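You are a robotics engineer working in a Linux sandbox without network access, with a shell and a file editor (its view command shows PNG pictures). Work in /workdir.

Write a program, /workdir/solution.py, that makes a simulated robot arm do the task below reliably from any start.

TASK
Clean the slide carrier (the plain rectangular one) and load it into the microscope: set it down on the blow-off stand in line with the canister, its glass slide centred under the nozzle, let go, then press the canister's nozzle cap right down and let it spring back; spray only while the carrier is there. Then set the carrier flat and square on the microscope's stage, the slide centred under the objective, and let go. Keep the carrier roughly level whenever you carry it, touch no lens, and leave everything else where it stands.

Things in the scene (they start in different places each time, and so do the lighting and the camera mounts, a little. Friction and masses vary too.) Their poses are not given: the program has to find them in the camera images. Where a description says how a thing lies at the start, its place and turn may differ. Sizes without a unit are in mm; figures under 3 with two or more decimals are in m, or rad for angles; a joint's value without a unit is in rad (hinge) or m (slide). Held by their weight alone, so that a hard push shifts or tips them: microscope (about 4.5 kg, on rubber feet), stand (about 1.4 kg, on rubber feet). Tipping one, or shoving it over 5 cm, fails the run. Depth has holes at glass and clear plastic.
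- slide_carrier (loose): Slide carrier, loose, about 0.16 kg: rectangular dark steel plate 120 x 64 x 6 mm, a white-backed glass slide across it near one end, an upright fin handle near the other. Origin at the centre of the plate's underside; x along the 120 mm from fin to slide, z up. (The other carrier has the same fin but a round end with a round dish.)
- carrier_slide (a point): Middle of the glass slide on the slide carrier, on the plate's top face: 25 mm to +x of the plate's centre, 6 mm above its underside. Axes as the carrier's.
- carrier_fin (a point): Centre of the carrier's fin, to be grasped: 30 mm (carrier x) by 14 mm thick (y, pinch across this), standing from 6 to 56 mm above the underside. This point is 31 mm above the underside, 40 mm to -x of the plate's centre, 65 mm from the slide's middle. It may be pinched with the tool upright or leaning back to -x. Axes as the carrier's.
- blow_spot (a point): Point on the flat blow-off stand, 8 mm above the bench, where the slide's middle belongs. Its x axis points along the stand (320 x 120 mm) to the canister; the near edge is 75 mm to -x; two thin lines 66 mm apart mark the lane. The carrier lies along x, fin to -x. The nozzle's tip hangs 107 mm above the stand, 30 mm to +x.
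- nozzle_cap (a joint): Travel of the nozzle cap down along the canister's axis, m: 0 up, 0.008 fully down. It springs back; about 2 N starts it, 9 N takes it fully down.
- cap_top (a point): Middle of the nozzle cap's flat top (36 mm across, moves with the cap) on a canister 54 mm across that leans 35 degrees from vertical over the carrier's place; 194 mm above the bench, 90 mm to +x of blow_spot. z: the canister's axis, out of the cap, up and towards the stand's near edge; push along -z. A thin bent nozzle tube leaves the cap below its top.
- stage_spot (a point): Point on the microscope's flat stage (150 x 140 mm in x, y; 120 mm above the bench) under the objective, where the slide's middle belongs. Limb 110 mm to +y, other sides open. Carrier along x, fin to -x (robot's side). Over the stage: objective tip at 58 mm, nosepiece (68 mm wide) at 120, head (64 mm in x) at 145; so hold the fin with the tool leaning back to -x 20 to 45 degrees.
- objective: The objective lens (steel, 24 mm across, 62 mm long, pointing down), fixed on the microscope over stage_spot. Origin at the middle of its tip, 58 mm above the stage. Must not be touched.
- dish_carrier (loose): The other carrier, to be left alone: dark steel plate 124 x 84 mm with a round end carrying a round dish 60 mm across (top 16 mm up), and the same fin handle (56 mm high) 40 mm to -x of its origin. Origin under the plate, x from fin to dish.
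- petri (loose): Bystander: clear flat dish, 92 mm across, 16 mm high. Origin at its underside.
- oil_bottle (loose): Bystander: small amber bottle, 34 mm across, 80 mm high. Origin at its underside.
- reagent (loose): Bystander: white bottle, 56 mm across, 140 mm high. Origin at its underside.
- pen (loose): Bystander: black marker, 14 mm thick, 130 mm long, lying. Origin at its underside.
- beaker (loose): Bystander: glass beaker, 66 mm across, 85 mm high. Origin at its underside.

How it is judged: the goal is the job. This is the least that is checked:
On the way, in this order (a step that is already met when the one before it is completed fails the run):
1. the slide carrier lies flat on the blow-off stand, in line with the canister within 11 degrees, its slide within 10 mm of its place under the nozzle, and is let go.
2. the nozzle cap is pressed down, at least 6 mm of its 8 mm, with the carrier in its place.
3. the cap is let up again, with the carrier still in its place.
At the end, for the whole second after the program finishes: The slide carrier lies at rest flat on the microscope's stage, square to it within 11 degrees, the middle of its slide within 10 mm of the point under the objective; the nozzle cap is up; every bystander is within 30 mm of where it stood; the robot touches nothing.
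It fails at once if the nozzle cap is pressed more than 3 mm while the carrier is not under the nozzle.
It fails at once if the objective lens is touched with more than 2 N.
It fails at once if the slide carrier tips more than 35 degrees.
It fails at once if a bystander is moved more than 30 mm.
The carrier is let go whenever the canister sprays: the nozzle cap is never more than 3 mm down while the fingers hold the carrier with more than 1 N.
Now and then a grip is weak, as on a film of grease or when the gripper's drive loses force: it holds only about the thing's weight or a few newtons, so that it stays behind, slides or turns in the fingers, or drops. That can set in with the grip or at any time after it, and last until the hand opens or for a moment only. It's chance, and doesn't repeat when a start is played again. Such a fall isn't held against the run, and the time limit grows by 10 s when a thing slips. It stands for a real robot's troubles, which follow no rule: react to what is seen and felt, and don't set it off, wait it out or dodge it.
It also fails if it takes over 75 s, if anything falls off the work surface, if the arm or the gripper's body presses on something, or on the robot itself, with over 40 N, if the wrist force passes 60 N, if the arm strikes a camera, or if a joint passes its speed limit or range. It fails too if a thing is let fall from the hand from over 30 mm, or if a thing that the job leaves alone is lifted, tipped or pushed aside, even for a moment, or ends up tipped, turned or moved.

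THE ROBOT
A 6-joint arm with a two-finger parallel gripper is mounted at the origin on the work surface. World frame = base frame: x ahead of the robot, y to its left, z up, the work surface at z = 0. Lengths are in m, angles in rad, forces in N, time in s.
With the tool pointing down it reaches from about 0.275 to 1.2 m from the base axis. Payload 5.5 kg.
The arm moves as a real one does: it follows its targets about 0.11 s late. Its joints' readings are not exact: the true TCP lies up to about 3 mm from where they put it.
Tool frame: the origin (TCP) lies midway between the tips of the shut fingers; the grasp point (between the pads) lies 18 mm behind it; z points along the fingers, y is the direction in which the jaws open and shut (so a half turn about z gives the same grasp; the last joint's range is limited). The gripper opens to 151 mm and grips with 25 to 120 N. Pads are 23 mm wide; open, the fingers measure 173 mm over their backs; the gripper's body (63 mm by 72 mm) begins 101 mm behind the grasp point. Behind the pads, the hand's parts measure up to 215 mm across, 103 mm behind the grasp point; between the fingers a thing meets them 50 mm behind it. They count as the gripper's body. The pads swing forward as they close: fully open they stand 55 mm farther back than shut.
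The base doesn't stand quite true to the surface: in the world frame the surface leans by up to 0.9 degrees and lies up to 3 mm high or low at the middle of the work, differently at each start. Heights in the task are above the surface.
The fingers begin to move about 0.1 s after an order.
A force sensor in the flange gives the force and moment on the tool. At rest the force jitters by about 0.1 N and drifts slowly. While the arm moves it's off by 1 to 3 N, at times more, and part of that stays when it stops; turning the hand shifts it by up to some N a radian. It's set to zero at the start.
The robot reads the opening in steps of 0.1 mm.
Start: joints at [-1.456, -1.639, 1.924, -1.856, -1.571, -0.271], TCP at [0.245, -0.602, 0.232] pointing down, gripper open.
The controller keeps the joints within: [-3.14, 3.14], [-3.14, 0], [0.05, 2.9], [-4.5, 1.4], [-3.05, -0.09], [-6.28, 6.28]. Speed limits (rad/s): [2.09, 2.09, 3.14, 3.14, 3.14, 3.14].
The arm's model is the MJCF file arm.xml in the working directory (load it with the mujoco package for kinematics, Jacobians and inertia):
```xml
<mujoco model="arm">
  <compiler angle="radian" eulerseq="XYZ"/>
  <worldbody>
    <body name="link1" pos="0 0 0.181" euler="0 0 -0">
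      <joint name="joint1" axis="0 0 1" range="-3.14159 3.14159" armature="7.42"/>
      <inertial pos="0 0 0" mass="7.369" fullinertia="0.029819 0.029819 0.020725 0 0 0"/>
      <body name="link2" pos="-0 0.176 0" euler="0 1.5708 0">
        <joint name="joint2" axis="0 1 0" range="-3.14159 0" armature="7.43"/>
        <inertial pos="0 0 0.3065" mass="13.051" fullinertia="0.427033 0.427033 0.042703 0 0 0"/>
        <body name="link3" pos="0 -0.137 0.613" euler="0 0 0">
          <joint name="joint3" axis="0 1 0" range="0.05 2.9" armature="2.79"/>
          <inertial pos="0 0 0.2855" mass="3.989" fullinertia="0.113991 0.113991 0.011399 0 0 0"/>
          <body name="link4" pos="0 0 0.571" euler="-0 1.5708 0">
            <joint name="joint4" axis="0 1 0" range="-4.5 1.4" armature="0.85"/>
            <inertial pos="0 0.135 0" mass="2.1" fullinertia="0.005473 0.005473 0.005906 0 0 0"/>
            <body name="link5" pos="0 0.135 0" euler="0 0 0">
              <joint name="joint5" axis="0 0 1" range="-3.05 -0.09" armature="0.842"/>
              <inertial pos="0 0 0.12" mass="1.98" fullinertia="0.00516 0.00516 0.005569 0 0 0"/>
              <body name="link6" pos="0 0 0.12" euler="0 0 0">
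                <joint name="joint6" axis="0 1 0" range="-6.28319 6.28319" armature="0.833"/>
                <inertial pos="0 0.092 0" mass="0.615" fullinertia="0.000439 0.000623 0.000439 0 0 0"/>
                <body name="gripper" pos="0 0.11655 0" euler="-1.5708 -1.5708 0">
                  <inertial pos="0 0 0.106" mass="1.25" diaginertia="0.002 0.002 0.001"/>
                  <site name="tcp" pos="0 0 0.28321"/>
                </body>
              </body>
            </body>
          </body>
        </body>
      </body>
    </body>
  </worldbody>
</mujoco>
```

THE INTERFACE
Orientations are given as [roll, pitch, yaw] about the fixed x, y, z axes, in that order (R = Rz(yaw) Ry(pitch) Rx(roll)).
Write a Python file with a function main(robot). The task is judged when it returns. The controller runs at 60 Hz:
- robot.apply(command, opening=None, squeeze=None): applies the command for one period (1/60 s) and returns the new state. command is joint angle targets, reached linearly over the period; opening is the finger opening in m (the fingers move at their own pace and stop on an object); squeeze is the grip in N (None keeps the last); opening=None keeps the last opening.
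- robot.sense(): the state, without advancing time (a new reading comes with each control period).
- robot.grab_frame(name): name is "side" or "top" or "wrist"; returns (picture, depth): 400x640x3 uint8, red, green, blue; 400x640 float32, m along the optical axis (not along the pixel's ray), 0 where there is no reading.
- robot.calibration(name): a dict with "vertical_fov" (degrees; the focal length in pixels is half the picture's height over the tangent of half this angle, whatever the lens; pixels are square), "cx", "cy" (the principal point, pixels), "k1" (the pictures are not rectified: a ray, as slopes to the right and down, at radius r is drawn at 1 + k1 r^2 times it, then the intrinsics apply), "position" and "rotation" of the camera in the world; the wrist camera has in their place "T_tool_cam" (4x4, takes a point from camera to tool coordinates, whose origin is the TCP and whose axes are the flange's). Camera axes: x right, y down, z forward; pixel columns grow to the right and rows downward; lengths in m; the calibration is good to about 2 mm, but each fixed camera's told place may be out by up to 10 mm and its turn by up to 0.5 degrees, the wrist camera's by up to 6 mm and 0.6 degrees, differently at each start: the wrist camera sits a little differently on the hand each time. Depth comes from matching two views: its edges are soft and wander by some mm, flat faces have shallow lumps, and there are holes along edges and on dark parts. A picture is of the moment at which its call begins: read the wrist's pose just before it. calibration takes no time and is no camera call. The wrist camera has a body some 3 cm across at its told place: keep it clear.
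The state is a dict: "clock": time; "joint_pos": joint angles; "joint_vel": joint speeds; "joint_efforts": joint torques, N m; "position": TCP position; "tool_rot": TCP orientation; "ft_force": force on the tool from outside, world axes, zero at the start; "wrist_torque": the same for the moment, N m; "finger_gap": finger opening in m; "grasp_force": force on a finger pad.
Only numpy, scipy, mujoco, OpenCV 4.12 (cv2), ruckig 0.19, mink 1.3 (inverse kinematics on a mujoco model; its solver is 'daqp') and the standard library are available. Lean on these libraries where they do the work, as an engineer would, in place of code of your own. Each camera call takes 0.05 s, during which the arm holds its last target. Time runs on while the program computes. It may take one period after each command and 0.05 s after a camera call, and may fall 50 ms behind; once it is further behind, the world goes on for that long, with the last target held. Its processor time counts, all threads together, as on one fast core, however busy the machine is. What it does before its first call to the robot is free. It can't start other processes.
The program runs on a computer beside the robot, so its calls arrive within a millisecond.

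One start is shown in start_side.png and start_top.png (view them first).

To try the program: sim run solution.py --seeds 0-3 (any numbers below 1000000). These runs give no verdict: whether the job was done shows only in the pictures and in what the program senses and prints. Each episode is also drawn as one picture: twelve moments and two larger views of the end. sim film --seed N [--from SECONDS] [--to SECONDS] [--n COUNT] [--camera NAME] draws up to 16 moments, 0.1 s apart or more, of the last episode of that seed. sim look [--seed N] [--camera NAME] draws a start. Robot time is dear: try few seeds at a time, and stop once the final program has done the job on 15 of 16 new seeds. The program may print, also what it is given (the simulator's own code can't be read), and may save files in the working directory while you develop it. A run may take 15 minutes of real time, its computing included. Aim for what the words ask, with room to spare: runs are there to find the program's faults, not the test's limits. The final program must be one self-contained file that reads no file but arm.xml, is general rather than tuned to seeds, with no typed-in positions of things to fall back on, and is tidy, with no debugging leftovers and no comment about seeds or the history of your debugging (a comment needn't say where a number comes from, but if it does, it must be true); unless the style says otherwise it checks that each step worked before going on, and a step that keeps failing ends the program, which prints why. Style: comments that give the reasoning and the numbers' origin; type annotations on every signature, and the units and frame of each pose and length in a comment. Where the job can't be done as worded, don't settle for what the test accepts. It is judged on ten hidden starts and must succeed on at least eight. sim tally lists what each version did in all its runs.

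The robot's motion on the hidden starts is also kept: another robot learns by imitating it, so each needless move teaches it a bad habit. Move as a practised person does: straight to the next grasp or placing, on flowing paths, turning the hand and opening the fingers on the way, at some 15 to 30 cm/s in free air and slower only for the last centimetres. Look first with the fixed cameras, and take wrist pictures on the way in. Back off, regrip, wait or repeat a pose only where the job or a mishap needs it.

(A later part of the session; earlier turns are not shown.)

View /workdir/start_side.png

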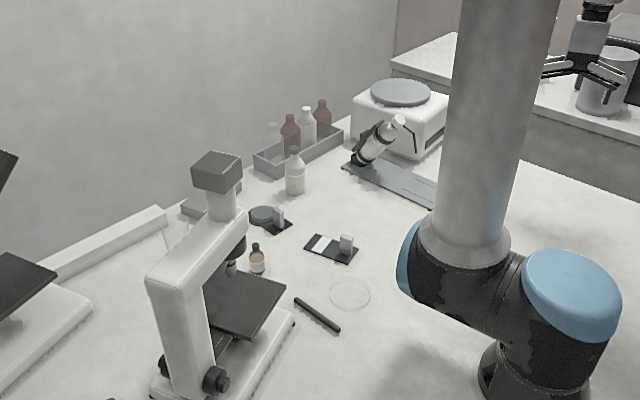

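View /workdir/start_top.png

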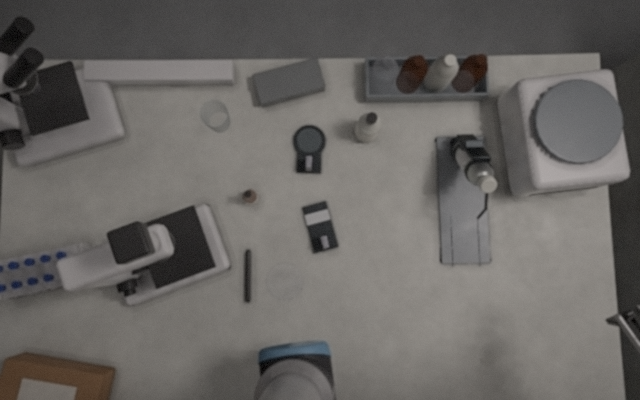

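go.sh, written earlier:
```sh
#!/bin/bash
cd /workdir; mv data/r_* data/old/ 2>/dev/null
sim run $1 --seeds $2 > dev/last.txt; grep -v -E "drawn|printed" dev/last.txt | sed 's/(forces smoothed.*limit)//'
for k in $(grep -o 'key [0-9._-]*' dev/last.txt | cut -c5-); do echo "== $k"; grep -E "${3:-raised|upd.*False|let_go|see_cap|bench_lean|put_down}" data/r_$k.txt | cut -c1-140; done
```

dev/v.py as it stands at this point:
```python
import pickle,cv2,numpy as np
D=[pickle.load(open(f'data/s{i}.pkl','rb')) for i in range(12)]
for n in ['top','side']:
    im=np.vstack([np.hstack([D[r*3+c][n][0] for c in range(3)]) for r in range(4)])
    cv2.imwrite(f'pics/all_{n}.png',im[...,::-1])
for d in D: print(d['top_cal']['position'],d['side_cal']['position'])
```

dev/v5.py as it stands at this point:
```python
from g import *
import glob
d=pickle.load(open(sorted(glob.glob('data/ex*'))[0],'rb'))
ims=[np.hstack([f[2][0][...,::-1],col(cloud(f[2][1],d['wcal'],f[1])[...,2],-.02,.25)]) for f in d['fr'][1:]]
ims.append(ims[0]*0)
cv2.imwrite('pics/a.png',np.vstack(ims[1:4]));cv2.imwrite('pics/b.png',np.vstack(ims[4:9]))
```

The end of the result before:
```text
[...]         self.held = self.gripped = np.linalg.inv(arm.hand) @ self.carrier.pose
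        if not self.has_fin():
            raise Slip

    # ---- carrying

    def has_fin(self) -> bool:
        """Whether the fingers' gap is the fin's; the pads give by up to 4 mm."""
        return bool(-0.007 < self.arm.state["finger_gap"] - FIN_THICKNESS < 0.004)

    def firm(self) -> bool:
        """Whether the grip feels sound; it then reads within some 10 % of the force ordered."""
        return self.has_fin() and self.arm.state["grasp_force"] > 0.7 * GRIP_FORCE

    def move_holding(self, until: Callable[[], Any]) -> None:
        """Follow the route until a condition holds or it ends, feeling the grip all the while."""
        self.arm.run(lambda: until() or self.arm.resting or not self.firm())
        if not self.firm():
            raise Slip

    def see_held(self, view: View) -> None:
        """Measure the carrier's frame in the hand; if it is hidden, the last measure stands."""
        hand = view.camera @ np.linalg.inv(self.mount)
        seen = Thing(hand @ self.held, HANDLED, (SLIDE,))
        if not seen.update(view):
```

```bash
cd /workdir; sed -n '1000,$p' solution.py; OPENBLAS_NUM_THREADS=1 python - <<'E'
import pickle,numpy as np,cv2,solution as S
ims=[]
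for i in range(12):
    d=pickle.load(open(f'data/s{i}.pkl','rb')); c=d['top_cal']; U=S.Survey(S.View(d['top'],S.Lens(c),S.rpy_frame(c['position'],c['rotation'])))
    o=U.obstacles(U.find_carrier(),U.find_stand(),U.find_stage()); o=o[np.argsort(o[:,2])]
    im=np.full((330,480,3),255,np.uint8); col=cv2.applyColorMap((np.clip(o[:,2]/.15,0,1)*255).astype(np.uint8)[:,None],cv2.COLORMAP_TURBO)[:,0]
    for p,k in zip(o,col): cv2.circle(im,(int((.5-p[1])*480),int((.9-p[0])*480)),1,k.tolist(),-1)
    im[-1]=0; im[:,-1]=0; ims.append(im)
cv2.imwrite('pics/a.png',np.vstack([np.hstack(ims[r*4:r*4+4]) for r in range(3)]))
E
```

View /workdir/pics/a.png

```text
        if not seen.update(view):
            # Between flat pads it can only slide, or swing nose down about them.
            swung = [[hand @ frame((0, 0, 0), 0.0, -angle) @ self.gripped]
                     for angle in np.radians([0, 12, 24, 36, 48])]
            seen = find_slide(view, swung, 0.02)
        if seen:
            self.held = np.linalg.inv(hand) @ seen.pose

    def check_held(self, view: View) -> None:
        """A greasy grip keeps its force, so only the camera shows the carrier moving in it."""
        self.see_held(view)
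        now, then = np.linalg.inv(self.held), np.linalg.inv(self.gripped)   # hand in carrier frame
        # A firm grip is measured to about 1.5 mm and 1 degree.
        if (np.linalg.norm((now - then)[[0, 2], 3]) > 0.005
                or abs(lean_of(now) - lean_of(then)) > np.radians(5)):
            raise Slip

    def carry(self, target: Place) -> None:
        """Lift the carrier and take it, level and no higher than need be, to just over the target."""
        arm, start = self.arm, self.carrier.pose
        track = ground_track(start, target)
        least = [min(wrist_radius(pose), HIGH_WRIST_RADIUS if pose[2] > STAGE_HEIGHT else WRIST_RADIUS)
                 for pose in (arm.lead, self.holding_at(target.pose))]
        track = bowed_out(track, arm.lead[4], np.linspace(*least, len(track)))
        last = len(track) - 1
        # At the ends the carrier moves straight up or down, so what stands beside it is no threat.
        ground = np.array([tallest(self.obstacles, row, min(CLEARANCE, 0.004 + 0.006 * min(k, last - k)))
                           for k, row in enumerate(track)])
        ground[0], ground[-1] = max(ground[0], to_local(self.bench, start[:3, 3])[2]), target.height
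        heights = arch(np.maximum(ground, STAND_HEIGHT) + CLEARANCE)
        planned = self.over_bench(track[-1], target.height)[:3, 3]

        def waypoint(k: int) -> Array:
            """Hand pose at row k; what is learnt of the target bends the route more and more."""
            pose = self.over_bench(track[k], heights[k])
            pose[:3, 3] += k / last * (target.pose[:3, 3] - planned)
            return self.holding_at(pose)

        for k in range(last + 1):
            arm.add(partial(waypoint, k), NEAR if k == 0 else 0.15 if k > last - 3 else CARRY)
        arm.add(lambda: self.holding_at(target.pose, 0.004 if target.pinned else CLEARANCE), 0.06)

        lifted = arm.hand[2, 3] + 0.010
        self.move_holding(lambda: arm.hand[2, 3] > lifted)
        self.check_held(self.look())
        for to_go in (0.32, 0.15, 0.04):   # m: mid-way, with the whole target in view, and over it
            if arm.distance(self.holding_at(target.pose)) > to_go:
                self.move_holding(lambda: arm.distance(self.holding_at(target.pose)) < to_go)
                view = self.look()
                if to_go < 0.2:
                    target.update(view)
                self.check_held(view)
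        for _ in range(TRIES):
            if target.pinned:
                return
            self.move_holding(lambda: False)
            target.update(self.look())
        raise Failure(f"the wrist camera does not show the {target.name}")

    def lower(self, rest: Array, speed: float) -> None:
        """Route the hand down to the pose `rest`, at `speed` (m/s) until the last 4 mm."""
        self.arm.add(np.r_[rest[:2], min(rest[2] + 0.004, self.arm.lead[2]), rest[3:]], speed)
        # A weak grip passes no force on; the move then ends with the fingertips short of the plate.
        self.arm.add(rest - [0, 0, 0.005, 0, 0], TOUCH)

    def borne(self, rest: Array, early_force: float) -> Callable[[], bool]:
        """A test of whether the surface bears the carrier, as expected at the hand pose `rest`.
        That takes 4 N more than now, just over the sensor's error, or `early_force` (N) higher up."""
        arm = self.arm
        free = arm.force(5)[2]
        return lambda: arm.force(2)[2] - free > (4.0 if arm.hand[2, 3] < rest[2] + 0.004 else early_force)

    def set_down(self, target: Place) -> None:
        """Set the carrier, which is on its way down, on the target."""
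        rest = self.holding_at(target.pose)
        self.lower(rest, 0.06)
        self.move_holding(lambda: self.arm.hand[2, 3] < rest[2] + 0.012)
        self.move_holding(self.borne(rest, 8.0))
        self.arm.stop()

    # ---- after a slip

    def support(self, row: Array) -> tuple[Array, float] | None:
        """If the carrier can lie at world x, y (m) and yaw (rad): its world frame there, and the
        room (m) that the hand has ahead."""
        for place in (self.stand, self.stage):
            x, y, _ = to_local(place.pose, (row[0], row[1], place.pose[2, 3]))
            if place.pinned and -0.02 < x < 0.005 and abs(y) < 0.03:   # m: well on it, and not far in
                return frame((row[0], row[1], place.pose[2, 3]), row[2]), place.room_ahead
        # The plate needs 15 mm all round; the open hand, from 70 mm up, needs 40 mm.
        if tallest(self.obstacles, row, 0.015) == 0.0 and tallest(self.obstacles, row, 0.04) < 0.07:
            return self.over_bench(row, 0.0), self.stand.room_ahead
        return None

    def nearest_rest(self, view: View) -> tuple[Array, float]:
        """The nearest support for the held carrier: a clear patch below it, or else the stand, the
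        stage or the place where it was picked up."""
        here = self.arm.hand @ self.held
        rows = grid(*[np.arange(-3, 4) * 0.03] * 2, 0.0) + np.r_[here[:2, 3], yaw_of(here)]
        rows = bowed_out(rows, self.arm.lead[4], WRIST_RADIUS - 0.01)
        options = [(self.carrier.pose, self.stage.room_ahead)]
        options += [(place.pose, place.room_ahead) for place in (self.stand, self.stage) if place.pinned]
        for row in sorted(rows, key=lambda row: np.linalg.norm(row[:2] - here[:2, 3])):
            if found := self.support(row):
                # Its height is read beside the carrier, which the stage's samples do.
                spot = found[0].copy()
                spot[2, 3] = view.settle(STAGE, spot)[2, 3]
                options.append((spot, found[1]))
                break
        return min(options, key=lambda option: np.linalg.norm(option[0][:3, 3] - here[:3, 3]))

    def laying(self, spot: Array, room: float, share: float, above: float) -> Array:
        """Hand pose with the drooping carrier's nose `above` m over its place at the world frame
        `spot`, and a share of its droop left. As the share goes to 0 it pivots on its nose and need
        not scrape, as far as the hand's `room` ahead (m) allows."""
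        lean = self.arm.lead[4]
        x, _, z = np.linalg.inv(self.held)[:3, 3]   # grasp point, carrier frame
        droop = share * max(-lean_of(self.held) - lean, 0.0)
        nose = to_parent(frame((0, 0, 0), 0.0, -droop), (PLATE_X[1] - x, 0, -z))   # from the grasp
        position = (min(PLATE_X[1] - nose[0], x + room), 0, max(above - nose[2], GRIP_HEIGHT - 0.002))
        return np.r_[to_parent(spot, position), yaw_of(spot), lean]

    def halt_and_see(self) -> View | None:
        """Let the hand come to rest, then measure the carrier in it. None if the carrier has left
        the fingers or something already bears it."""
        arm = self.arm
        free = arm.force(10)[2]
        arm.run(lambda: arm.resting or not self.has_fin() or arm.force(2)[2] - free > 10.0)
        if not arm.resting or not self.has_fin():
            arm.brake()
            return None
        view = self.look()
        self.see_held(view)
        return view

    def put_down(self) -> Array:
        """Get a slipping carrier onto a surface. Returns the world frame near which to look for it.

        It may slide on and then be gripped hard again, and would meet the surface sooner than
        expected; so the last of the way is slow, and planned from a picture taken at rest.
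        """
        arm = self.arm
        arm.brake()

        def below() -> Array:
            """Level world frame at the place where the carrier was last seen."""
            here = arm.hand @ self.held
            return frame(here[:3, 3], yaw_of(here))

        # Within 12 mm of its surface, a sliding carrier is down before the fingers have opened.
        found = self.support(np.r_[below()[:2, 3], yaw_of(below())])
        for spot in [self.carrier.pose] + ([found[0]] if found else []):
            if np.linalg.norm(below()[:3, 3] - spot[:3, 3]) < 0.012:
                return spot
        if not (view := self.halt_and_see()):
            return below()

        spot, room = self.nearest_rest(view)
        hover = self.laying(spot, room, 1.0, 0.012)
        hover[2] = max(hover[2], spot[2, 3] + 0.070)   # m: clear even if only the fin's top is held
        if np.linalg.norm((hover - arm.lead)[:2]) > 0.015:
            # Something may stand between: cross with the nose 12 mm over it.
            across = self.laying(spot, room, 1.0, self.skyline(arm.lead, hover) - spot[2, 3] + 0.012)
            for pose in (arm.lead, hover):
                arm.add(np.r_[pose[:2], max(arm.lead[2], hover[2], across[2]), pose[3:]], CARRY)
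        if arm.route or arm.lead[2] > hover[2]:
            arm.add(hover, CARRY)
            if not self.halt_and_see():
                return below()

        rest = self.laying(spot, room, 0.0, 0.0)
        if arm.lead[2] > rest[2] + 0.002:   # m; any less and it lies there already
            for share in (1.0, 0.75, 0.5, 0.25):
                pose = self.laying(spot, room, share, 0.004)
                arm.add(np.r_[pose[:2], min(pose[2], arm.lead[2]), pose[3:]], 0.025)
            self.lower(rest, 0.025)
            borne = self.borne(rest, 12.0)   # turning the fin back between the pads takes about 5 N
            arm.run(lambda: arm.resting or borne() or not self.has_fin())
            arm.stop()
        return spot

    # ---- a whole move

    def let_go(self, expected: Array) -> None:
        """Open the fingers and see where, near a world frame, the carrier has come to rest."""
        arm = self.arm
        self.carrier = Thing(expected, HANDLED, CARRIER_CUES)
        arm.opening = OPENING
        arm.run(lambda: arm.state["finger_gap"] > FIN_THICKNESS + 0.010 and arm.resting, 1.0)
        if (arm.hand @ self.held)[2, 3] > expected[2, 3] + 0.005:
            arm.run(lambda: False, 0.3)   # s: it was not yet flat, and has to come to rest
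        self.find_carrier()

    def deliver(self, target: Place, lean: Callable[[], float]) -> None:
        """Move the carrier onto the target, let go and start to withdraw. `lean` gives the lean
        (rad) to grip with; the route already leads to a point over the fin."""
        for _ in range(TRIES):
            try:
                self.grip(lean())
                self.carry(target)
                self.set_down(target)
                expected = self.arm.hand @ self.held
            except Slip:
                print(f"The carrier slipped on its way to the {target.name}; taking a fresh grip.")
                expected = self.put_down()
            self.let_go(expected)
            if target.pinned and self.lies_on(target):
                self.arm.add(self.arm.lead + [0, 0, 0.055, 0, 0], 0.18)   # fingertips over the fin
                return
            self.go_back(lean())
        raise Failure(f"the carrier is not in its place on the {target.name} after {TRIES} tries")

    # ---- spraying

    def see_cap(self, cap: Array) -> Array | None:
        """Middle of the cap's top (m) in `cap`, the world frame where it is expected."""
        view = self.look()
        across = np.arange(-28, 29) * 0.001   # m: the cap's 18 mm radius and 10 mm to spare
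        points, valid = view.lift(view.project(to_parent(cap, grid(across, across, 0.0))))
        points = to_local(cap, points[valid])
        core = points[(np.hypot(points[:, 0], points[:, 1]) < 0.012) & (np.abs(points[:, 2]) < 0.014)]
        if len(core) < 200:   # of some 450
            return None
        height = np.median(core[:, 2])
        return np.r_[points[np.abs(points[:, 2] - height) < 0.002, :2].mean(0), height]

    def check_cap_up(self, cap: Array, via: Array, within_height: float) -> Array:
        """The cap's world frame, once seen no more than `within_height` m below the frame `cap`.
        If it isn't at first sight, the hand goes to the pose `via` for a better look."""
        for _ in range(TRIES):
            seen = self.see_cap(cap)
            if seen is not None and seen[2] > -within_height:
                return cap @ frame(seen)
            self.arm.brake()
            self.arm.add(via, NEAR)
            self.arm.run(lambda: self.arm.resting)
        raise Failure("the nozzle cap is not seen standing up")

    def spray(self) -> None:
        """Press the cap right down with the shut fingertips, along its axis, and let it up again."""
        arm = self.arm
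        cap = self.stand.pose @ frame(CAP_TOP, 0.0, CAP_LEAN)   # world frame

        def off_cap(distance: float) -> Array:
            """Hand pose with the fingertips `distance` m off the raised cap."""
            return hand_pose(cap @ frame((0, 0, GRASP_BEHIND_TCP + distance)))

        # Stand frame. The nozzle tube's bend, measured at x 0.04 and z 0.165, passes 30 mm below.
        via = hand_pose(self.stand.pose @ frame((0.005, 0, 0.22), 0.0, CAP_LEAN))
        arm.add(via, FAST)
        arm.add(lambda: off_cap(0.03), 0.2)
        arm.run(lambda: to_local(self.carrier.pose, arm.hand[:3, 3])[2] > 0.085)   # clear of the fin
        arm.opening = 0.0
        arm.run(lambda: arm.distance(off_cap(0)) < 0.11)
        cap = self.check_cap_up(cap, via, 0.007)
        arm.add(off_cap(0.03), 0.2)

        for _ in range(TRIES):
            arm.add(off_cap(0.003), NEAR)
            arm.add(off_cap(-CAP_TRAVEL - 0.007), TOUCH)
            arm.run(lambda: arm.distance(off_cap(0)) < 0.007)
            free = arm.force(5)
            # The spring takes 9 N at most, so 12 N means that the cap is against its stop.
            arm.run(lambda: (arm.force(2) - free) @ cap[:3, 2] > 12 or arm.resting)
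            depth = GRASP_BEHIND_TCP - to_local(cap, arm.hand[:3, 3])[2]
            stopped = not arm.resting
            arm.stop()
            arm.add(off_cap(0.03), NEAR)
            if stopped and depth > CAP_TRAVEL - 0.004:   # 4 mm for the errors of camera and arm
                break
        else:
            raise Failure("the nozzle cap does not go right down")

        over_fin = self.at_fin(self.stage_lean(), OVER_FIN)
        arm.add(via, 0.2)
        arm.add(over_fin, FAST)
        arm.run(lambda: arm.distance(off_cap(0)) > 0.04)
        arm.opening = OPENING
        arm.run(lambda: arm.distance(off_cap(0)) > 0.08)
        self.check_cap_up(cap, via, 0.003)
        arm.add(over_fin, FAST)

    def run(self) -> None:
        """The whole job."""
        lean = self.bench_lean()
        self.set_out(lean)
        self.deliver(self.stand, lambda: lean)
        self.spray()
        self.deliver(self.stage, self.stage_lean)
        self.arm.run(lambda: self.arm.resting)


def main(robot: Any) -> None:
    """Do the job, or say why it stopped."""
    try:
        Job(robot).run()
    except Failure as failure:
        print(f"Stopped: {failure}.")
    else:
        print("The carrier is cleaned and lies under the objective.")
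```

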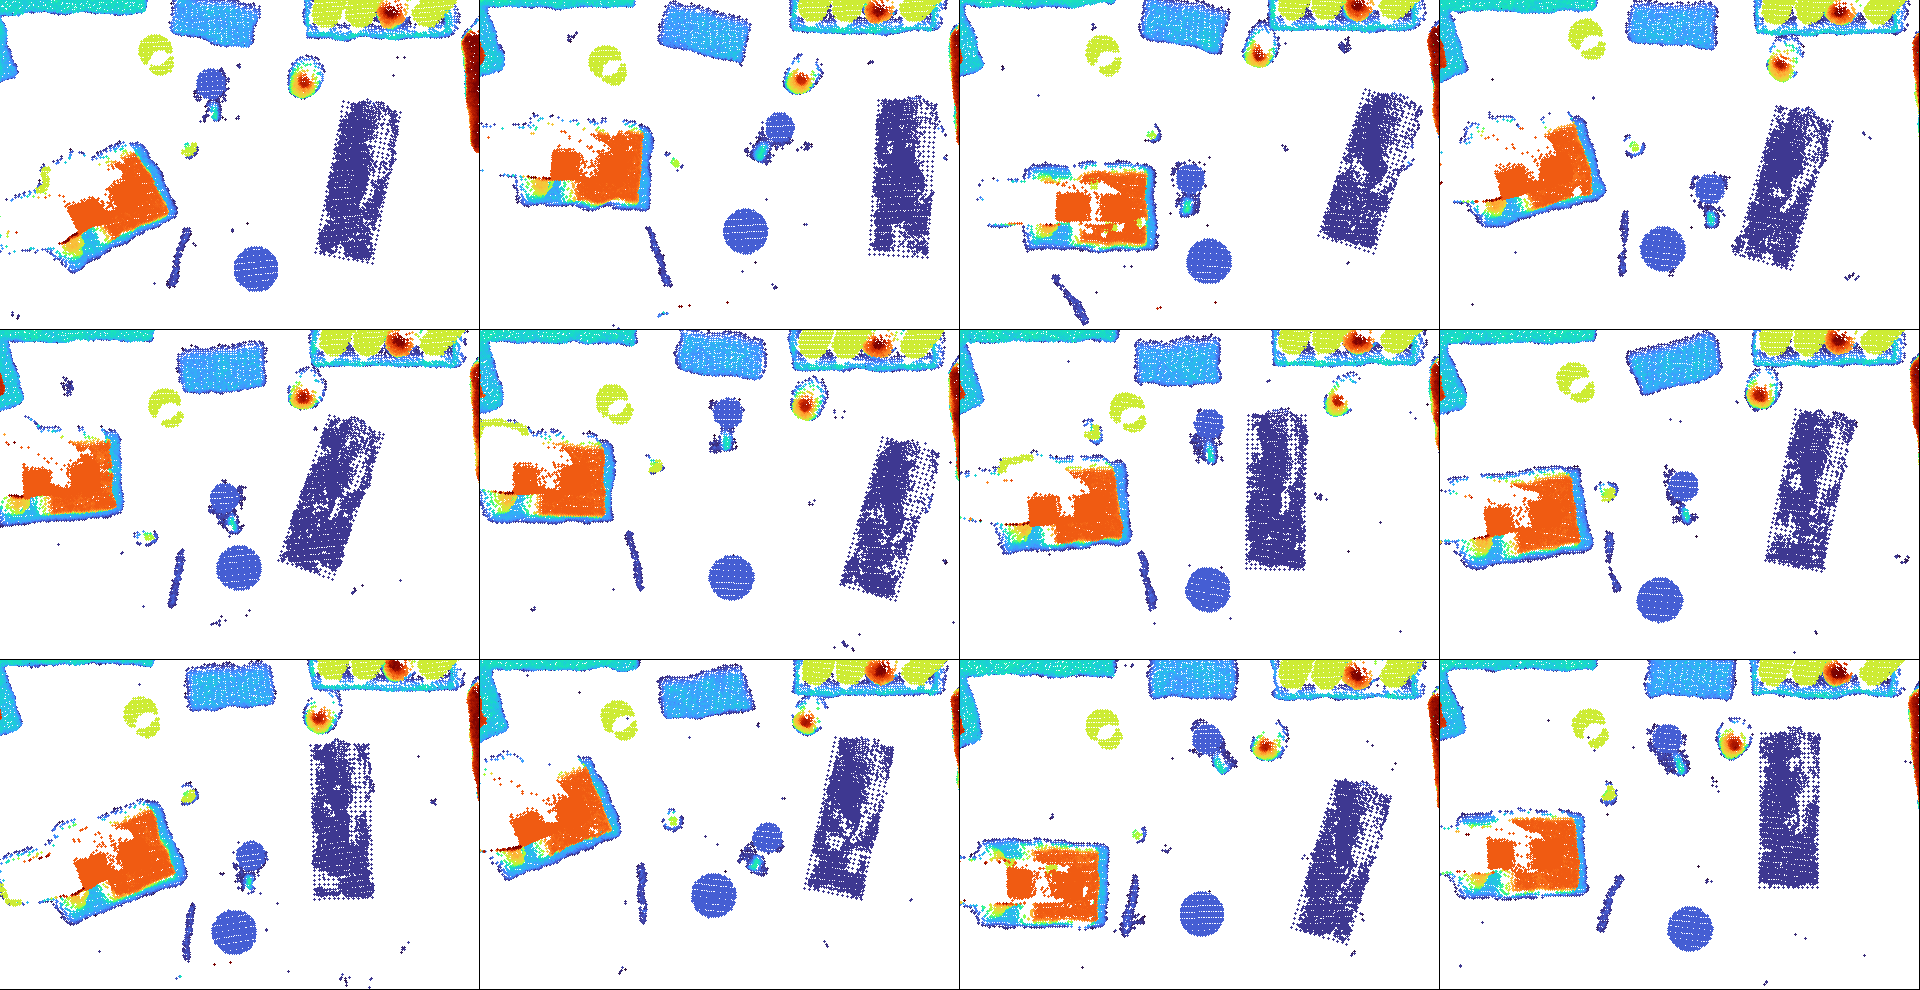

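```bash
cd /workdir && wc -l solution.py && sed -n 1,480p solution.py
```

```bash
cd /workdir && sed -n 481,900p solution.py
```

```bash
cd /workdir && sed -n 901,1400p solution.py; cat dev/ed.py; cat dev/go.sh; cat dev/wrap.py
```

```text
1299 solution.py
"""Blow off the slide carrier and load it into the microscope.

The top camera finds everything to within 2 cm or so. The wrist camera, recalibrated on the
fingertips, refines each target on the way in and watches the carrier in the hand. Contacts (setting
down, pressing the cap) are ended by force.

Units are m, rad, s and N throughout. Frames (4x4 matrices, "child in parent"):
  world    the robot's base frame.
  carrier  origin on the plate's underside, below the slide's middle; x from fin to slide, z up.
  stand    origin at blow_spot; x towards the canister, z up.
  stage    origin at stage_spot; y towards the limb, z up.
  hand     origin at the grasp point; z back along the fingers, y across the jaws, x to the camera.
The carrier is in its place when its frame coincides with the stand's or the stage's.
A hand pose is [x, y, z, yaw, lean] in the world; lean tips the hand back, away from its own +x.
"""
import copy
from collections import deque
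from dataclasses import dataclass, replace
from functools import partial
from typing import Any, Callable

import cv2
import mink
import mujoco
import numpy as np
from numpy.lib.stride_tricks import sliding_window_view
from scipy.spatial.transform import Rotation

Array = np.ndarray
cv2.setNumThreads(1)  # the time of all threads is charged, so more of them gain nothing

# Geometry from the task's description, m.
GRASP_BEHIND_TCP = 0.018
PLATE_TOP = 0.006                     # carrier frame
PLATE_X = (-0.085, 0.035)             # carrier frame
PLATE_HALF_WIDTH = 0.032
STAND_X = (-0.075, 0.245)             # stand frame
STAND_HALF_WIDTH = 0.060
FIN_X = -0.065                        # carrier frame
FIN_THICKNESS = 0.014
STAND_HEIGHT = 0.008                  # above the bench
STAGE_HEIGHT = 0.120                  # above the bench
CAP_TOP = np.array([0.090, 0.0, 0.186])   # stand frame
CAP_LEAN = np.radians(35)
CAP_TRAVEL = 0.008
# Measured in the depth pictures, m above the bench: the top of the microscope's head, and of the
# camera box that stands on the head, over the objective.
HEAD_HEIGHT = 0.314
BOX_HEIGHT = 0.415
# The same two as blocks in the stage frame, each a centre and half sizes, m.
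MICROSCOPE_TOP = np.array([[(0, 0.06, 0.170), (0.032, 0.100, 0.025)],
                           [(0, 0.00, 0.245), (0.031, 0.031, 0.050)]])


class Failure(Exception):
    """A step keeps failing; the message says why."""


class Slip(Exception):
    """The grip has gone weak, or the carrier has moved in it."""


# ---------------------------------------------------------------------------------------- frames

def frame(position: Any, yaw: float = 0.0, lean: float = 0.0) -> Array:
    """4x4 frame at position (m), turned by yaw about z, then leant back about its own y (rad)."""
    cy, sy, cl, sl = np.cos(yaw), np.sin(yaw), np.cos(lean), np.sin(lean)
    pose = np.eye(4)
    pose[:3, :3] = [[cy * cl, -sy, -cy * sl], [sy * cl, cy, -sy * sl], [sl, 0.0, cl]]
    pose[:3, 3] = position
    return pose


def rpy_frame(position: Array, rpy: Array) -> Array:
    """4x4 frame from the interface's position (m) and roll, pitch, yaw (rad)."""
    pose = frame(position)
    pose[:3, :3] = Rotation.from_euler("xyz", rpy).as_matrix()
    return pose


def to_parent(pose: Array, points: Any) -> Array:
    """Points (m) given in the frame `pose`, expressed in its parent."""
    return np.asarray(points) @ pose[:3, :3].T + pose[:3, 3]


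def to_local(pose: Array, points: Any) -> Array:
    """Points (m) given in the parent of the frame `pose`, expressed in that frame."""
    return (np.asarray(points) - pose[:3, 3]) @ pose[:3, :3]


def yaw_of(pose: Array) -> float:
    """Heading (rad) of a frame; taken from its y axis, which leaning leaves alone."""
    return float(np.arctan2(-pose[0, 1], pose[1, 1]))


def lean_of(pose: Array) -> float:
    """How far (rad) a frame leans back, its x axis rising."""
    return float(np.arctan2(pose[2, 0], pose[2, 2]))


TCP_IN_HAND = rpy_frame(np.array([0.0, 0.0, -GRASP_BEHIND_TCP]), np.array([np.pi, 0.0, 0.0]))
HAND_IN_TCP = np.linalg.inv(TCP_IN_HAND)


# ---------------------------------------------------------------------------------------- shapes

@dataclass
class Shape:
    """What a camera can see of a thing, in the thing's own frame (m)."""
    points: Array       # samples along its visible edges
    along: Array        # unit tangent at each
    bright: Array       # unit vector at each, across the edge towards the brighter side
    thickness: Array    # of the dark plate below each; its side hides the top edge when in view
    face: Array         # samples of one flat top face that gives depth readings
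    by_depth: bool = False   # look for its edges in the depth, not in the picture


def make_shape(edges: list[tuple], face: Array, spacing: float) -> Shape:
    """Sample edges (start, end, bright side, thickness) every `spacing` m, leaving out corners."""
    rows = []
    for start, end, bright, thickness in edges:
        start, span = np.array(start), np.subtract(end, start)
        length = np.linalg.norm(span)
        count = max(3, round(length / spacing))
        rows += [np.r_[start + span * (i + 1) / (count + 1), span / length, bright, thickness]
                 for i in range(count)]
    table = np.array(rows)
    return Shape(table[:, :3], table[:, 3:6], table[:, 6:9], table[:, 9], face)


def rectangle(x: tuple[float, float], half_width: float, z: float, thickness: float,
              outward: int = 1) -> list[tuple]:
    """Edges of a level rectangle (m); outward is 1 if it is dark on light, -1 if light on dark."""
    w = half_width
    return [((x[0], -w, z), (x[0], w, z), (-outward, 0, 0), thickness),
            ((x[1], -w, z), (x[1], w, z), (outward, 0, 0), thickness),
            ((x[0], -w, z), (x[1], -w, z), (0, -outward, 0), thickness),
            ((x[0], w, z), (x[1], w, z), (0, outward, 0), thickness)]


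def grid(xs: Any, ys: Any, z: float) -> Array:
    """Points (m) at every pair of xs and ys, at height z."""
    return np.array([(x, y, z) for x in xs for y in ys]).reshape(-1, 3)


def pad_edges(side: int) -> list[tuple]:
    """Outline of one fully open finger's tip against the bench, hand frame (m); side is 1 or -1."""
    # Pads are 23 mm wide, 151 mm apart and 55 mm farther back than when shut. Their drawn outline
    # fits best 2 mm farther back still, as measured against where the fingertips meet the cap.
    x, y, z = 0.0115, side * 0.0754, 0.057 - GRASP_BEHIND_TCP
    return [((-x, y, z), (x, y, z), (0, 0, -1), 0.0),
            ((-x, y, z), (-x, y, z + 0.016), (-1, 0, 0), 0.0),
            ((x, y, z), (x, y + side * 0.009, z), (1, 0, 0), 0.0)]


# The slide's size (26 x 60 mm) and the thicknesses of stand and stage are fitted to wrist pictures.
SLIDE_EDGES = rectangle((-0.013, 0.013), 0.030, PLATE_TOP + 0.001, 0.0, outward=-1)
PLATE_FACE = grid((-0.040, -0.033, -0.026, -0.019, 0.019, 0.024, 0.029),
                  np.linspace(-0.024, 0.024, 7), PLATE_TOP)
SLIDE = make_shape(SLIDE_EDGES, PLATE_FACE, 0.0025)
CARRIER = make_shape(SLIDE_EDGES + rectangle(PLATE_X, PLATE_HALF_WIDTH, PLATE_TOP, PLATE_TOP),
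                     PLATE_FACE, 0.006)
# The faces of stand and stage are sampled beside the lane, where no carrier covers them.
STAND = make_shape(rectangle(STAND_X, STAND_HALF_WIDTH, 0.0, 0.004),
                   grid(np.linspace(-0.06, 0.10, 12), (-0.051, -0.043, 0.043, 0.051), 0.0), 0.005)
STAGE = make_shape(rectangle((-0.075, 0.075), 0.070, 0.0, 0.007),
                   grid(np.linspace(-0.06, 0.06, 10), (-0.058, -0.044, 0.044, 0.058), 0.0), 0.005)
# What the wrist camera looks for, in order. The white slide shows on any background, unlike the
# dark plate. Depth comes first for the stand, which looks like its own shadow, and for the stage,
# which glare can make as bright as the microscope's foot below it.
CARRIER_CUES = (SLIDE, replace(CARRIER, by_depth=True))
STAND_CUES = (replace(STAND, by_depth=True), STAND)
STAGE_CUES = (replace(STAGE, by_depth=True), STAGE)
OPEN_PADS = make_shape(pad_edges(1) + pad_edges(-1), np.empty((0, 3)), 0.0015)


# ---------------------------------------------------------------------------------------- vision

PIXELS = np.dstack(np.meshgrid(np.arange(640), np.arange(400))).astype(np.float32)
IN_FRONT = 0.021   # m: a reading this much nearer than an edge, past any doubt in its height, hides it


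class Lens:
    """A camera's intrinsics, with its radial distortion."""

    def __init__(self, calibration: dict) -> None:
        self.focal = 200 / np.tan(np.radians(calibration["vertical_fov"]) / 2)   # pixels
        self.centre = np.array([calibration["cx"], calibration["cy"]])           # pixels
        self.k1 = calibration["k1"]
        self.all_rays = self.rays(PIXELS).astype(np.float32)

    def project(self, points: Array) -> Array:
        """Pixels (column, row) of points in the camera's frame (m)."""
        slopes = points[..., :2] / np.maximum(points[..., 2:], 1e-3)
        # The polynomial folds back far outside the picture, so it is cut off there.
        radius2 = np.minimum((slopes ** 2).sum(-1, keepdims=True), 1.5)
        return slopes * (1 + self.k1 * radius2) * self.focal + self.centre

    def rays(self, pixels: Array) -> Array:
        """Rays through pixels, in the camera's frame, scaled to unit depth."""
        slopes = drawn = (pixels - self.centre) / self.focal
        for _ in range(4):
            slopes = drawn / (1 + self.k1 * (slopes ** 2).sum(-1, keepdims=True))
        return np.concatenate([slopes, np.ones_like(slopes[..., :1])], axis=-1)


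def in_picture(pixels: Array, border: float) -> Array:
    """Which pixels lie at least `border` pixels inside the picture."""
    return np.all((pixels >= border) & (pixels <= np.array([639, 399]) - border), axis=-1)


def sample(image: Array, pixels: Array) -> Array:
    """The image's values at the nearest pixels, clamped to the picture."""
    index = np.clip(np.round(pixels), 0, [639, 399]).astype(int)
    return image[index[..., 1], index[..., 0]]


class View:
    """One picture with its depth; `camera` is the camera's frame in the world."""

    def __init__(self, shot: tuple[Array, Array], lens: Lens, camera: Array) -> None:
        self.lens, self.camera, self.depth = lens, camera, shot[1]
        grey = cv2.cvtColor(shot[0], cv2.COLOR_RGB2GRAY).astype(np.float32)
        self.grey = cv2.GaussianBlur(grey, (0, 0), 0.8)
        # Nearest reading within 4 pixels, which covers the soft, holed rim of whatever is in front.
        self.nearest = cv2.erode(np.where(self.depth > 0, self.depth, np.float32(9)),
                                 np.ones((9, 9), np.uint8))

    def project(self, points: Array) -> Array:
        """Pixels of world points (m)."""
        return self.lens.project(to_local(self.camera, points))

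    def lift(self, pixels: Array) -> tuple[Array, Array]:
        """World points (m) read at pixels, and which of them have a reading."""
        depth = sample(self.depth, pixels)
        points = to_parent(self.camera, sample(self.lens.all_rays, pixels) * depth[..., None])
        return points, (depth > 0) & in_picture(pixels, 0)

    def height_over(self, plane: Array, depth: Array) -> Array:
        """A depth image (m) turned into heights (m) above the xy plane of the world frame `plane`."""
        climb = cv2.transform(self.lens.all_rays, (plane[:3, 2] @ self.camera[:3, :3])[None])
        return depth * climb + np.float32(to_local(plane, self.camera[:3, 3])[2])

    def relief(self, plane: Array, keep: float = 0.0) -> "View":
        """The same view drawn from depth, which shadows and glare don't touch: darker is higher
        above the xy plane of the world frame `plane`, glass is white. `keep` mixes the picture in."""
        depth = cv2.medianBlur(self.depth, 5)
        height = self.height_over(plane, depth)
        # 5 grey levels a mm make the stand's 8 mm step as strong as a clear edge in the picture.
        drawn = np.where(depth > 0, 110 - 5000 * np.clip(height, -0.025, 0.020), 235)
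        other = copy.copy(self)
        other.grey = cv2.GaussianBlur(drawn, (0, 0), 0.8) + np.float32(keep) * self.grey
        return other

    def on_plane(self, pixels: Array, plane: Array) -> Array:
        """World points (m) where the pixels' rays meet the xy plane of the frame `plane`."""
        rays = self.lens.rays(pixels) @ self.camera[:3, :3].T
        reach = (plane[:3, 3] - self.camera[:3, 3]) @ plane[:3, 2] / (rays @ plane[:3, 2])
        return self.camera[:3, 3] + rays * reach[..., None]

    def outline(self, shape: Shape, pose: Array) -> tuple[Array, Array, Array]:
        """A posed shape's edge points (own frame, m), their pixels and bright-side normals."""
        points = shape.points.copy()
        side_in_view = ((to_local(pose, self.camera[:3, 3]) - points) * shape.bright).sum(1) > 0
        points[:, 2] -= shape.thickness * side_in_view
        pixels, ahead, beside = self.project(to_parent(
            pose, [points, points + 1e-3 * shape.along, points + 1e-3 * shape.bright]))
        normals = (ahead - pixels)[:, ::-1] * [1, -1]
        normals *= np.sign(((beside - pixels) * normals).sum(1, keepdims=True))
        return points, pixels, normals / (np.linalg.norm(normals, axis=1, keepdims=True) + 1e-9)

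    def search(self, shape: Shape, guesses: list[Array], reach: float) -> Array:
        """The guess (world frame) that best matches the picture's edges, once shifted in its own
        plane by up to `reach` m. Works at half resolution."""
        small = np.log(cv2.pyrDown(self.grey) + 8)   # log: contrast, whatever the lighting
        slope = np.array([cv2.Sobel(small, -1, 1, 0), cv2.Sobel(small, -1, 0, 1)]) / 8
        slope /= np.sqrt((slope ** 2).sum(0) + 0.08 ** 2)   # strong edges all count alike
        # The hand, and what it carries, must not lend their edges to what lies below.
        slope *= self.height_over(guesses[0], self.nearest)[::2, ::2] < shape.points[:, 2].max() + IN_FRONT
        distance = to_local(self.camera, guesses[0][:3, 3])[2]
        span = int(np.clip(reach * self.lens.focal / distance / 2, 2, 160))
        windows = sliding_window_view(np.pad(slope, ((0, 0), (span, span), (span, span))),
                                      (2 * span + 1,) * 2, axis=(1, 2))
        best_score, best = 0.0, guesses[0]
        for guess in guesses:
            _, pixels, normals = self.outline(shape, guess)
            inside = in_picture(pixels, 2)
            if not inside.any():
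                continue
            column, row = np.round(pixels[inside] / 2).astype(int).T
            scores = np.einsum("nk,knij->ij", normals[inside].astype(np.float32), windows[:, row, column])
            if scores.max() > best_score:
                shift = 2 * (np.array(np.unravel_index(scores.argmax(), scores.shape)) - span)
                best_score, best = scores.max(), guess.copy()
                best[:3, 3] = self.on_plane(self.project(guess[:3, 3]) + shift[::-1], guess)
        return best

    def settle(self, shape: Shape, pose: Array) -> Array:
        """The world frame slid along its line of sight to the height at which its face is read."""
        read, valid = self.lift(self.project(to_parent(pose, shape.face)))
        heights = (to_local(pose, read)[:, 2] - shape.face[:, 2])[valid]
        heights = heights[np.abs(heights) < 0.025]
        if len(heights) < 5:
            return pose
        settled = pose @ frame((0, 0, np.median(heights)))
        settled[:3, 3] = self.on_plane(self.project(pose[:3, 3]), settled)
        return settled

    def edge_offsets(self, pixels: Array, normals: Array, reach: int) -> tuple[Array, Array]:
        """Distance (pixels) along each normal to the sharpest dark-to-bright step within reach,
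        and whether there is one."""
        steps = np.arange(-reach - 2, reach + 3)
        where = (pixels[:, None] + steps[:, None] * normals[:, None]).astype(np.float32)
        profile = cv2.remap(self.grey, where, None, cv2.INTER_LINEAR)
        rise = profile[:, 2:] - profile[:, :-2]
        rows, peak = np.arange(len(pixels)), rise[:, 1:-1].argmax(1) + 1
        before, top, after = (rise[rows, peak + k] for k in (-1, 0, 1))
        between = 0.5 * (before - after) / np.minimum(before - 2 * top + after, -1e-6)
        found = (top > 3 + 0.06 * profile[rows, peak + 1]) & (top >= before) & (top >= after)
        return steps[peak + 1] + np.clip(between, -0.5, 0.5), found

    def fit(self, shape: Shape, start: Array, prior: Array, sigma: Array) -> "Fit":
        """Refine a shape's world frame from `start` by robust Gauss-Newton on edges and depth.
        `prior` is what was believed before, good to `sigma` (own x, y, z in m, then rad)."""
        pose = start.copy()
        for reach in (6, 4, 3, 3):   # pixels
            points, pixels, normals = self.outline(shape, pose)
            world = to_parent(pose, points)
            distance = to_local(self.camera, world)[:, 2]
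            visible = in_picture(pixels, 8) & (sample(self.nearest, pixels) > distance - IN_FRONT)
            offsets, found = self.edge_offsets(pixels, normals, reach)
            # Pixels moved along the normal per m of the point's motion along each own axis.
            gain = np.stack([((self.project(world + 1e-4 * axis) - pixels) * normals).sum(1) / 1e-4
                             for axis in pose[:3, :3].T], axis=1)
            # Neighbouring samples err together, so each counts as good to 1.5 pixels only.
            edge_weight = (visible & found) / (1 + (offsets / (0.4 * reach)) ** 2) ** 2 / 1.5 ** 2

            read, valid = self.lift(self.project(to_parent(pose, shape.face)))
            heights = to_local(pose, read)[:, 2] - shape.face[:, 2]
            up = np.tile([0.0, 0.0, 1.0], (len(heights), 1))
            # Depth lumps grow with distance: a sample counts as good to 0.6 % of it.
            noise = 0.006 * distance.mean()
            face_weight = valid / (1 + (heights / (noise * reach)) ** 2) ** 2 / noise ** 2

            pull = np.r_[to_local(pose, prior[:3, 3]),
                         Rotation.from_matrix(pose[:3, :3].T @ prior[:3, :3]).as_rotvec()]
            jacobian = np.vstack([np.c_[gain, np.cross(points, gain)],
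                                  np.c_[up, np.cross(shape.face, up)], np.eye(6)])
            weighted = jacobian.T * np.r_[edge_weight, face_weight, sigma ** -2.0]
            covariance = np.linalg.inv(weighted @ jacobian)
            step = covariance @ weighted @ np.r_[offsets, heights, pull]
            pose = pose @ rpy_frame(step[:3], step[3:])
        matched = int((visible & found & (np.abs(offsets) < 2)).sum())
        open_face = np.abs(heights[valid & (heights < 0.04)])   # anything higher is just in the way
        return Fit(pose, np.sqrt(np.diag(covariance)), matched / max(int(visible.sum()), 1),
                   matched / len(points), len(open_face) < 5 or (open_face < 0.004).mean() > 0.4)


@dataclass
class Fit:
    """A shape's fitted frame and how far to trust it."""
    pose: Array        # in the world
    sigma: Array       # own x, y, z (m), then turns about them (rad)
    agreement: float   # share of its visible edge samples that lie on an edge in the picture
    coverage: float    # the same as a share of all its edge samples
    solid: bool        # the depth finds its face where the fit puts it

    @property
    def good(self) -> bool:
        """Whether to believe it; much of a thing may be hidden or out of the picture."""
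        return self.solid and self.agreement > 0.55 and self.coverage > 0.2


def turned(pose: Array, angles: Any) -> list[Array]:
    """Copies of a frame, turned about its own z by each angle (rad)."""
    return [pose @ frame((0, 0, 0), angle) for angle in angles]


# Doubts about a frame: own x, y, z (m), then turns about them (rad).
ROUGH = np.array([0.012, 0.012, 0.008, 0.01, 0.01, 0.04])     # top camera: 10 mm, 0.5 deg at 1.3 m
ALIGNED = np.array([0.006, 0.006, 0.005, 0.01, 0.01, 0.03])   # the same, less its common shift
FINE = np.array([0.002, 0.002, 0.002, 0.005, 0.005, 0.01])    # wrist camera: the arm's own error
HANDLED = np.array([0.004, 0.003, 0.004, 0.01, 0.02, 0.02])   # just gripped or just let go
LOOSE = np.array([0.005, 0.005, 0.015, 0.10, 0.15, 0.06])     # after a slip: it may well be tilted


@dataclass
class Thing:
    """The running estimate of a thing's frame."""
    pose: Array                 # in the world
    sigma: Array                # own x, y, z (m), then turns about them (rad)
    cues: tuple[Shape, ...]

    @property
    def pinned(self) -> bool:
        """Whether the wrist camera has fixed it in all three directions."""
        return bool(self.sigma[:3].max() < 0.003)

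    def update(self, view: View) -> bool:
        """Refine the estimate from a wrist picture; False if the thing isn't made out in it."""
        for shape in self.cues:
            drawn = view.relief(self.pose) if shape.by_depth else view
            if self.refine(drawn, shape):
                # Short edges can be missed until the long ones have set heading and height right.
                if not self.pinned:
                    self.refine(drawn, shape)
                return True
        return False

    def refine(self, view: View, shape: Shape) -> bool:
        """Search within three times the doubt, then fit; a good fit replaces the estimate."""
        guesses = turned(self.pose, self.sigma[5] * np.array([0, -1.2, 1.2]))
        start = view.search(shape, guesses, 3 * self.sigma[:2].max())
        fit = view.fit(shape, view.settle(shape, start), self.pose, self.sigma)
        # A wide search offers more chances of a wrong match, so it has to agree better.
        if not fit.good or (fit.agreement < 0.7 and not self.pinned):
            return False
        self.pose, self.sigma = fit.pose, np.maximum(fit.sigma, FINE)
        return True


@dataclass
class Place(Thing):
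    """A surface that the carrier is to be set down on."""
    name: str
    height: float               # above the bench, m
    gate: tuple[float, float]   # own frame, m: at this y to either side, be no farther in than this x
    room_ahead: float           # how much farther along x than usual the hand may go, m


def find_slide(view: View, guesses: list[list[Array]], reach: float) -> Thing | None:
    """Search widely for the carrier: within `reach` m of each group of world frames. Its slide is
    the only thing that is both a white strip and a hole of that shape in the depth."""
    drawn = view.relief(guesses[0][0], keep=1.0)
    fits = []
    for group in guesses:
        start = view.settle(SLIDE, drawn.search(SLIDE, group, reach))
        fit = view.fit(SLIDE, start, start, LOOSE)
        fit = view.fit(SLIDE, fit.pose, start, LOOSE)
        glass = ~view.lift(view.project(to_parent(fit.pose, grid([-0.008], np.arange(-5, 6) * 0.005,
                                                                 PLATE_TOP))))[1]
        if fit.good and fit.agreement > 0.75 and glass.mean() > 0.5:
            fits.append(fit)
    if not fits:
        return None
    return Thing(max(fits, key=lambda fit: fit.coverage).pose, HANDLED, CARRIER_CUES)


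def wrist_mount(view: View) -> Array:
    """The wrist camera's true frame in the hand's, from a view of the fully open fingers whose
    `camera` is the told frame in the hand's. The told one is out by up to 6 mm."""
    start = view.search(OPEN_PADS, [frame((0, 0, z)) for z in np.arange(-5, 6) * 0.002], 0.011)
    fit = view.fit(OPEN_PADS, start, np.eye(4), np.array([0.005] * 3 + [0.001, 0.001, 0.02]))
    if not fit.good:
        raise Failure("the wrist camera does not show the open fingers")
    return np.linalg.inv(fit.pose) @ view.camera


def blobs(mask: Array, least: int) -> list[Array]:
    """Masks of the connected regions of at least `least` pixels."""
    count, labels, stats, _ = cv2.connectedComponentsWithStats(mask.astype(np.uint8))
    return [labels == k for k in range(1, count) if stats[k, cv2.CC_STAT_AREA] >= least]


class Survey:
    """The bench as the top camera sees it."""

    def __init__(self, view: View) -> None:
        self.view = view
        self.points, self.valid = view.lift(PIXELS)                 # world, m
        self.bench = self.fit_bench()                               # world frame, z up from it
        self.heights = np.where(self.valid, to_local(self.bench, self.points)[..., 2], -1.0)

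    def fit_bench(self) -> Array:
        """World frame whose xy plane is the bench's surface."""
        points = self.points[::4, ::4][self.valid[::4, ::4]]
        terms, error = np.c_[points[:, :2], np.ones(len(points))], points[:, 2]
        for band in (0.025, 0.010, 0.005, 0.004):   # m, tightening onto the largest plane
            near = np.abs(error) < band
            plane = np.linalg.lstsq(terms[near], points[near, 2], rcond=None)[0]
```

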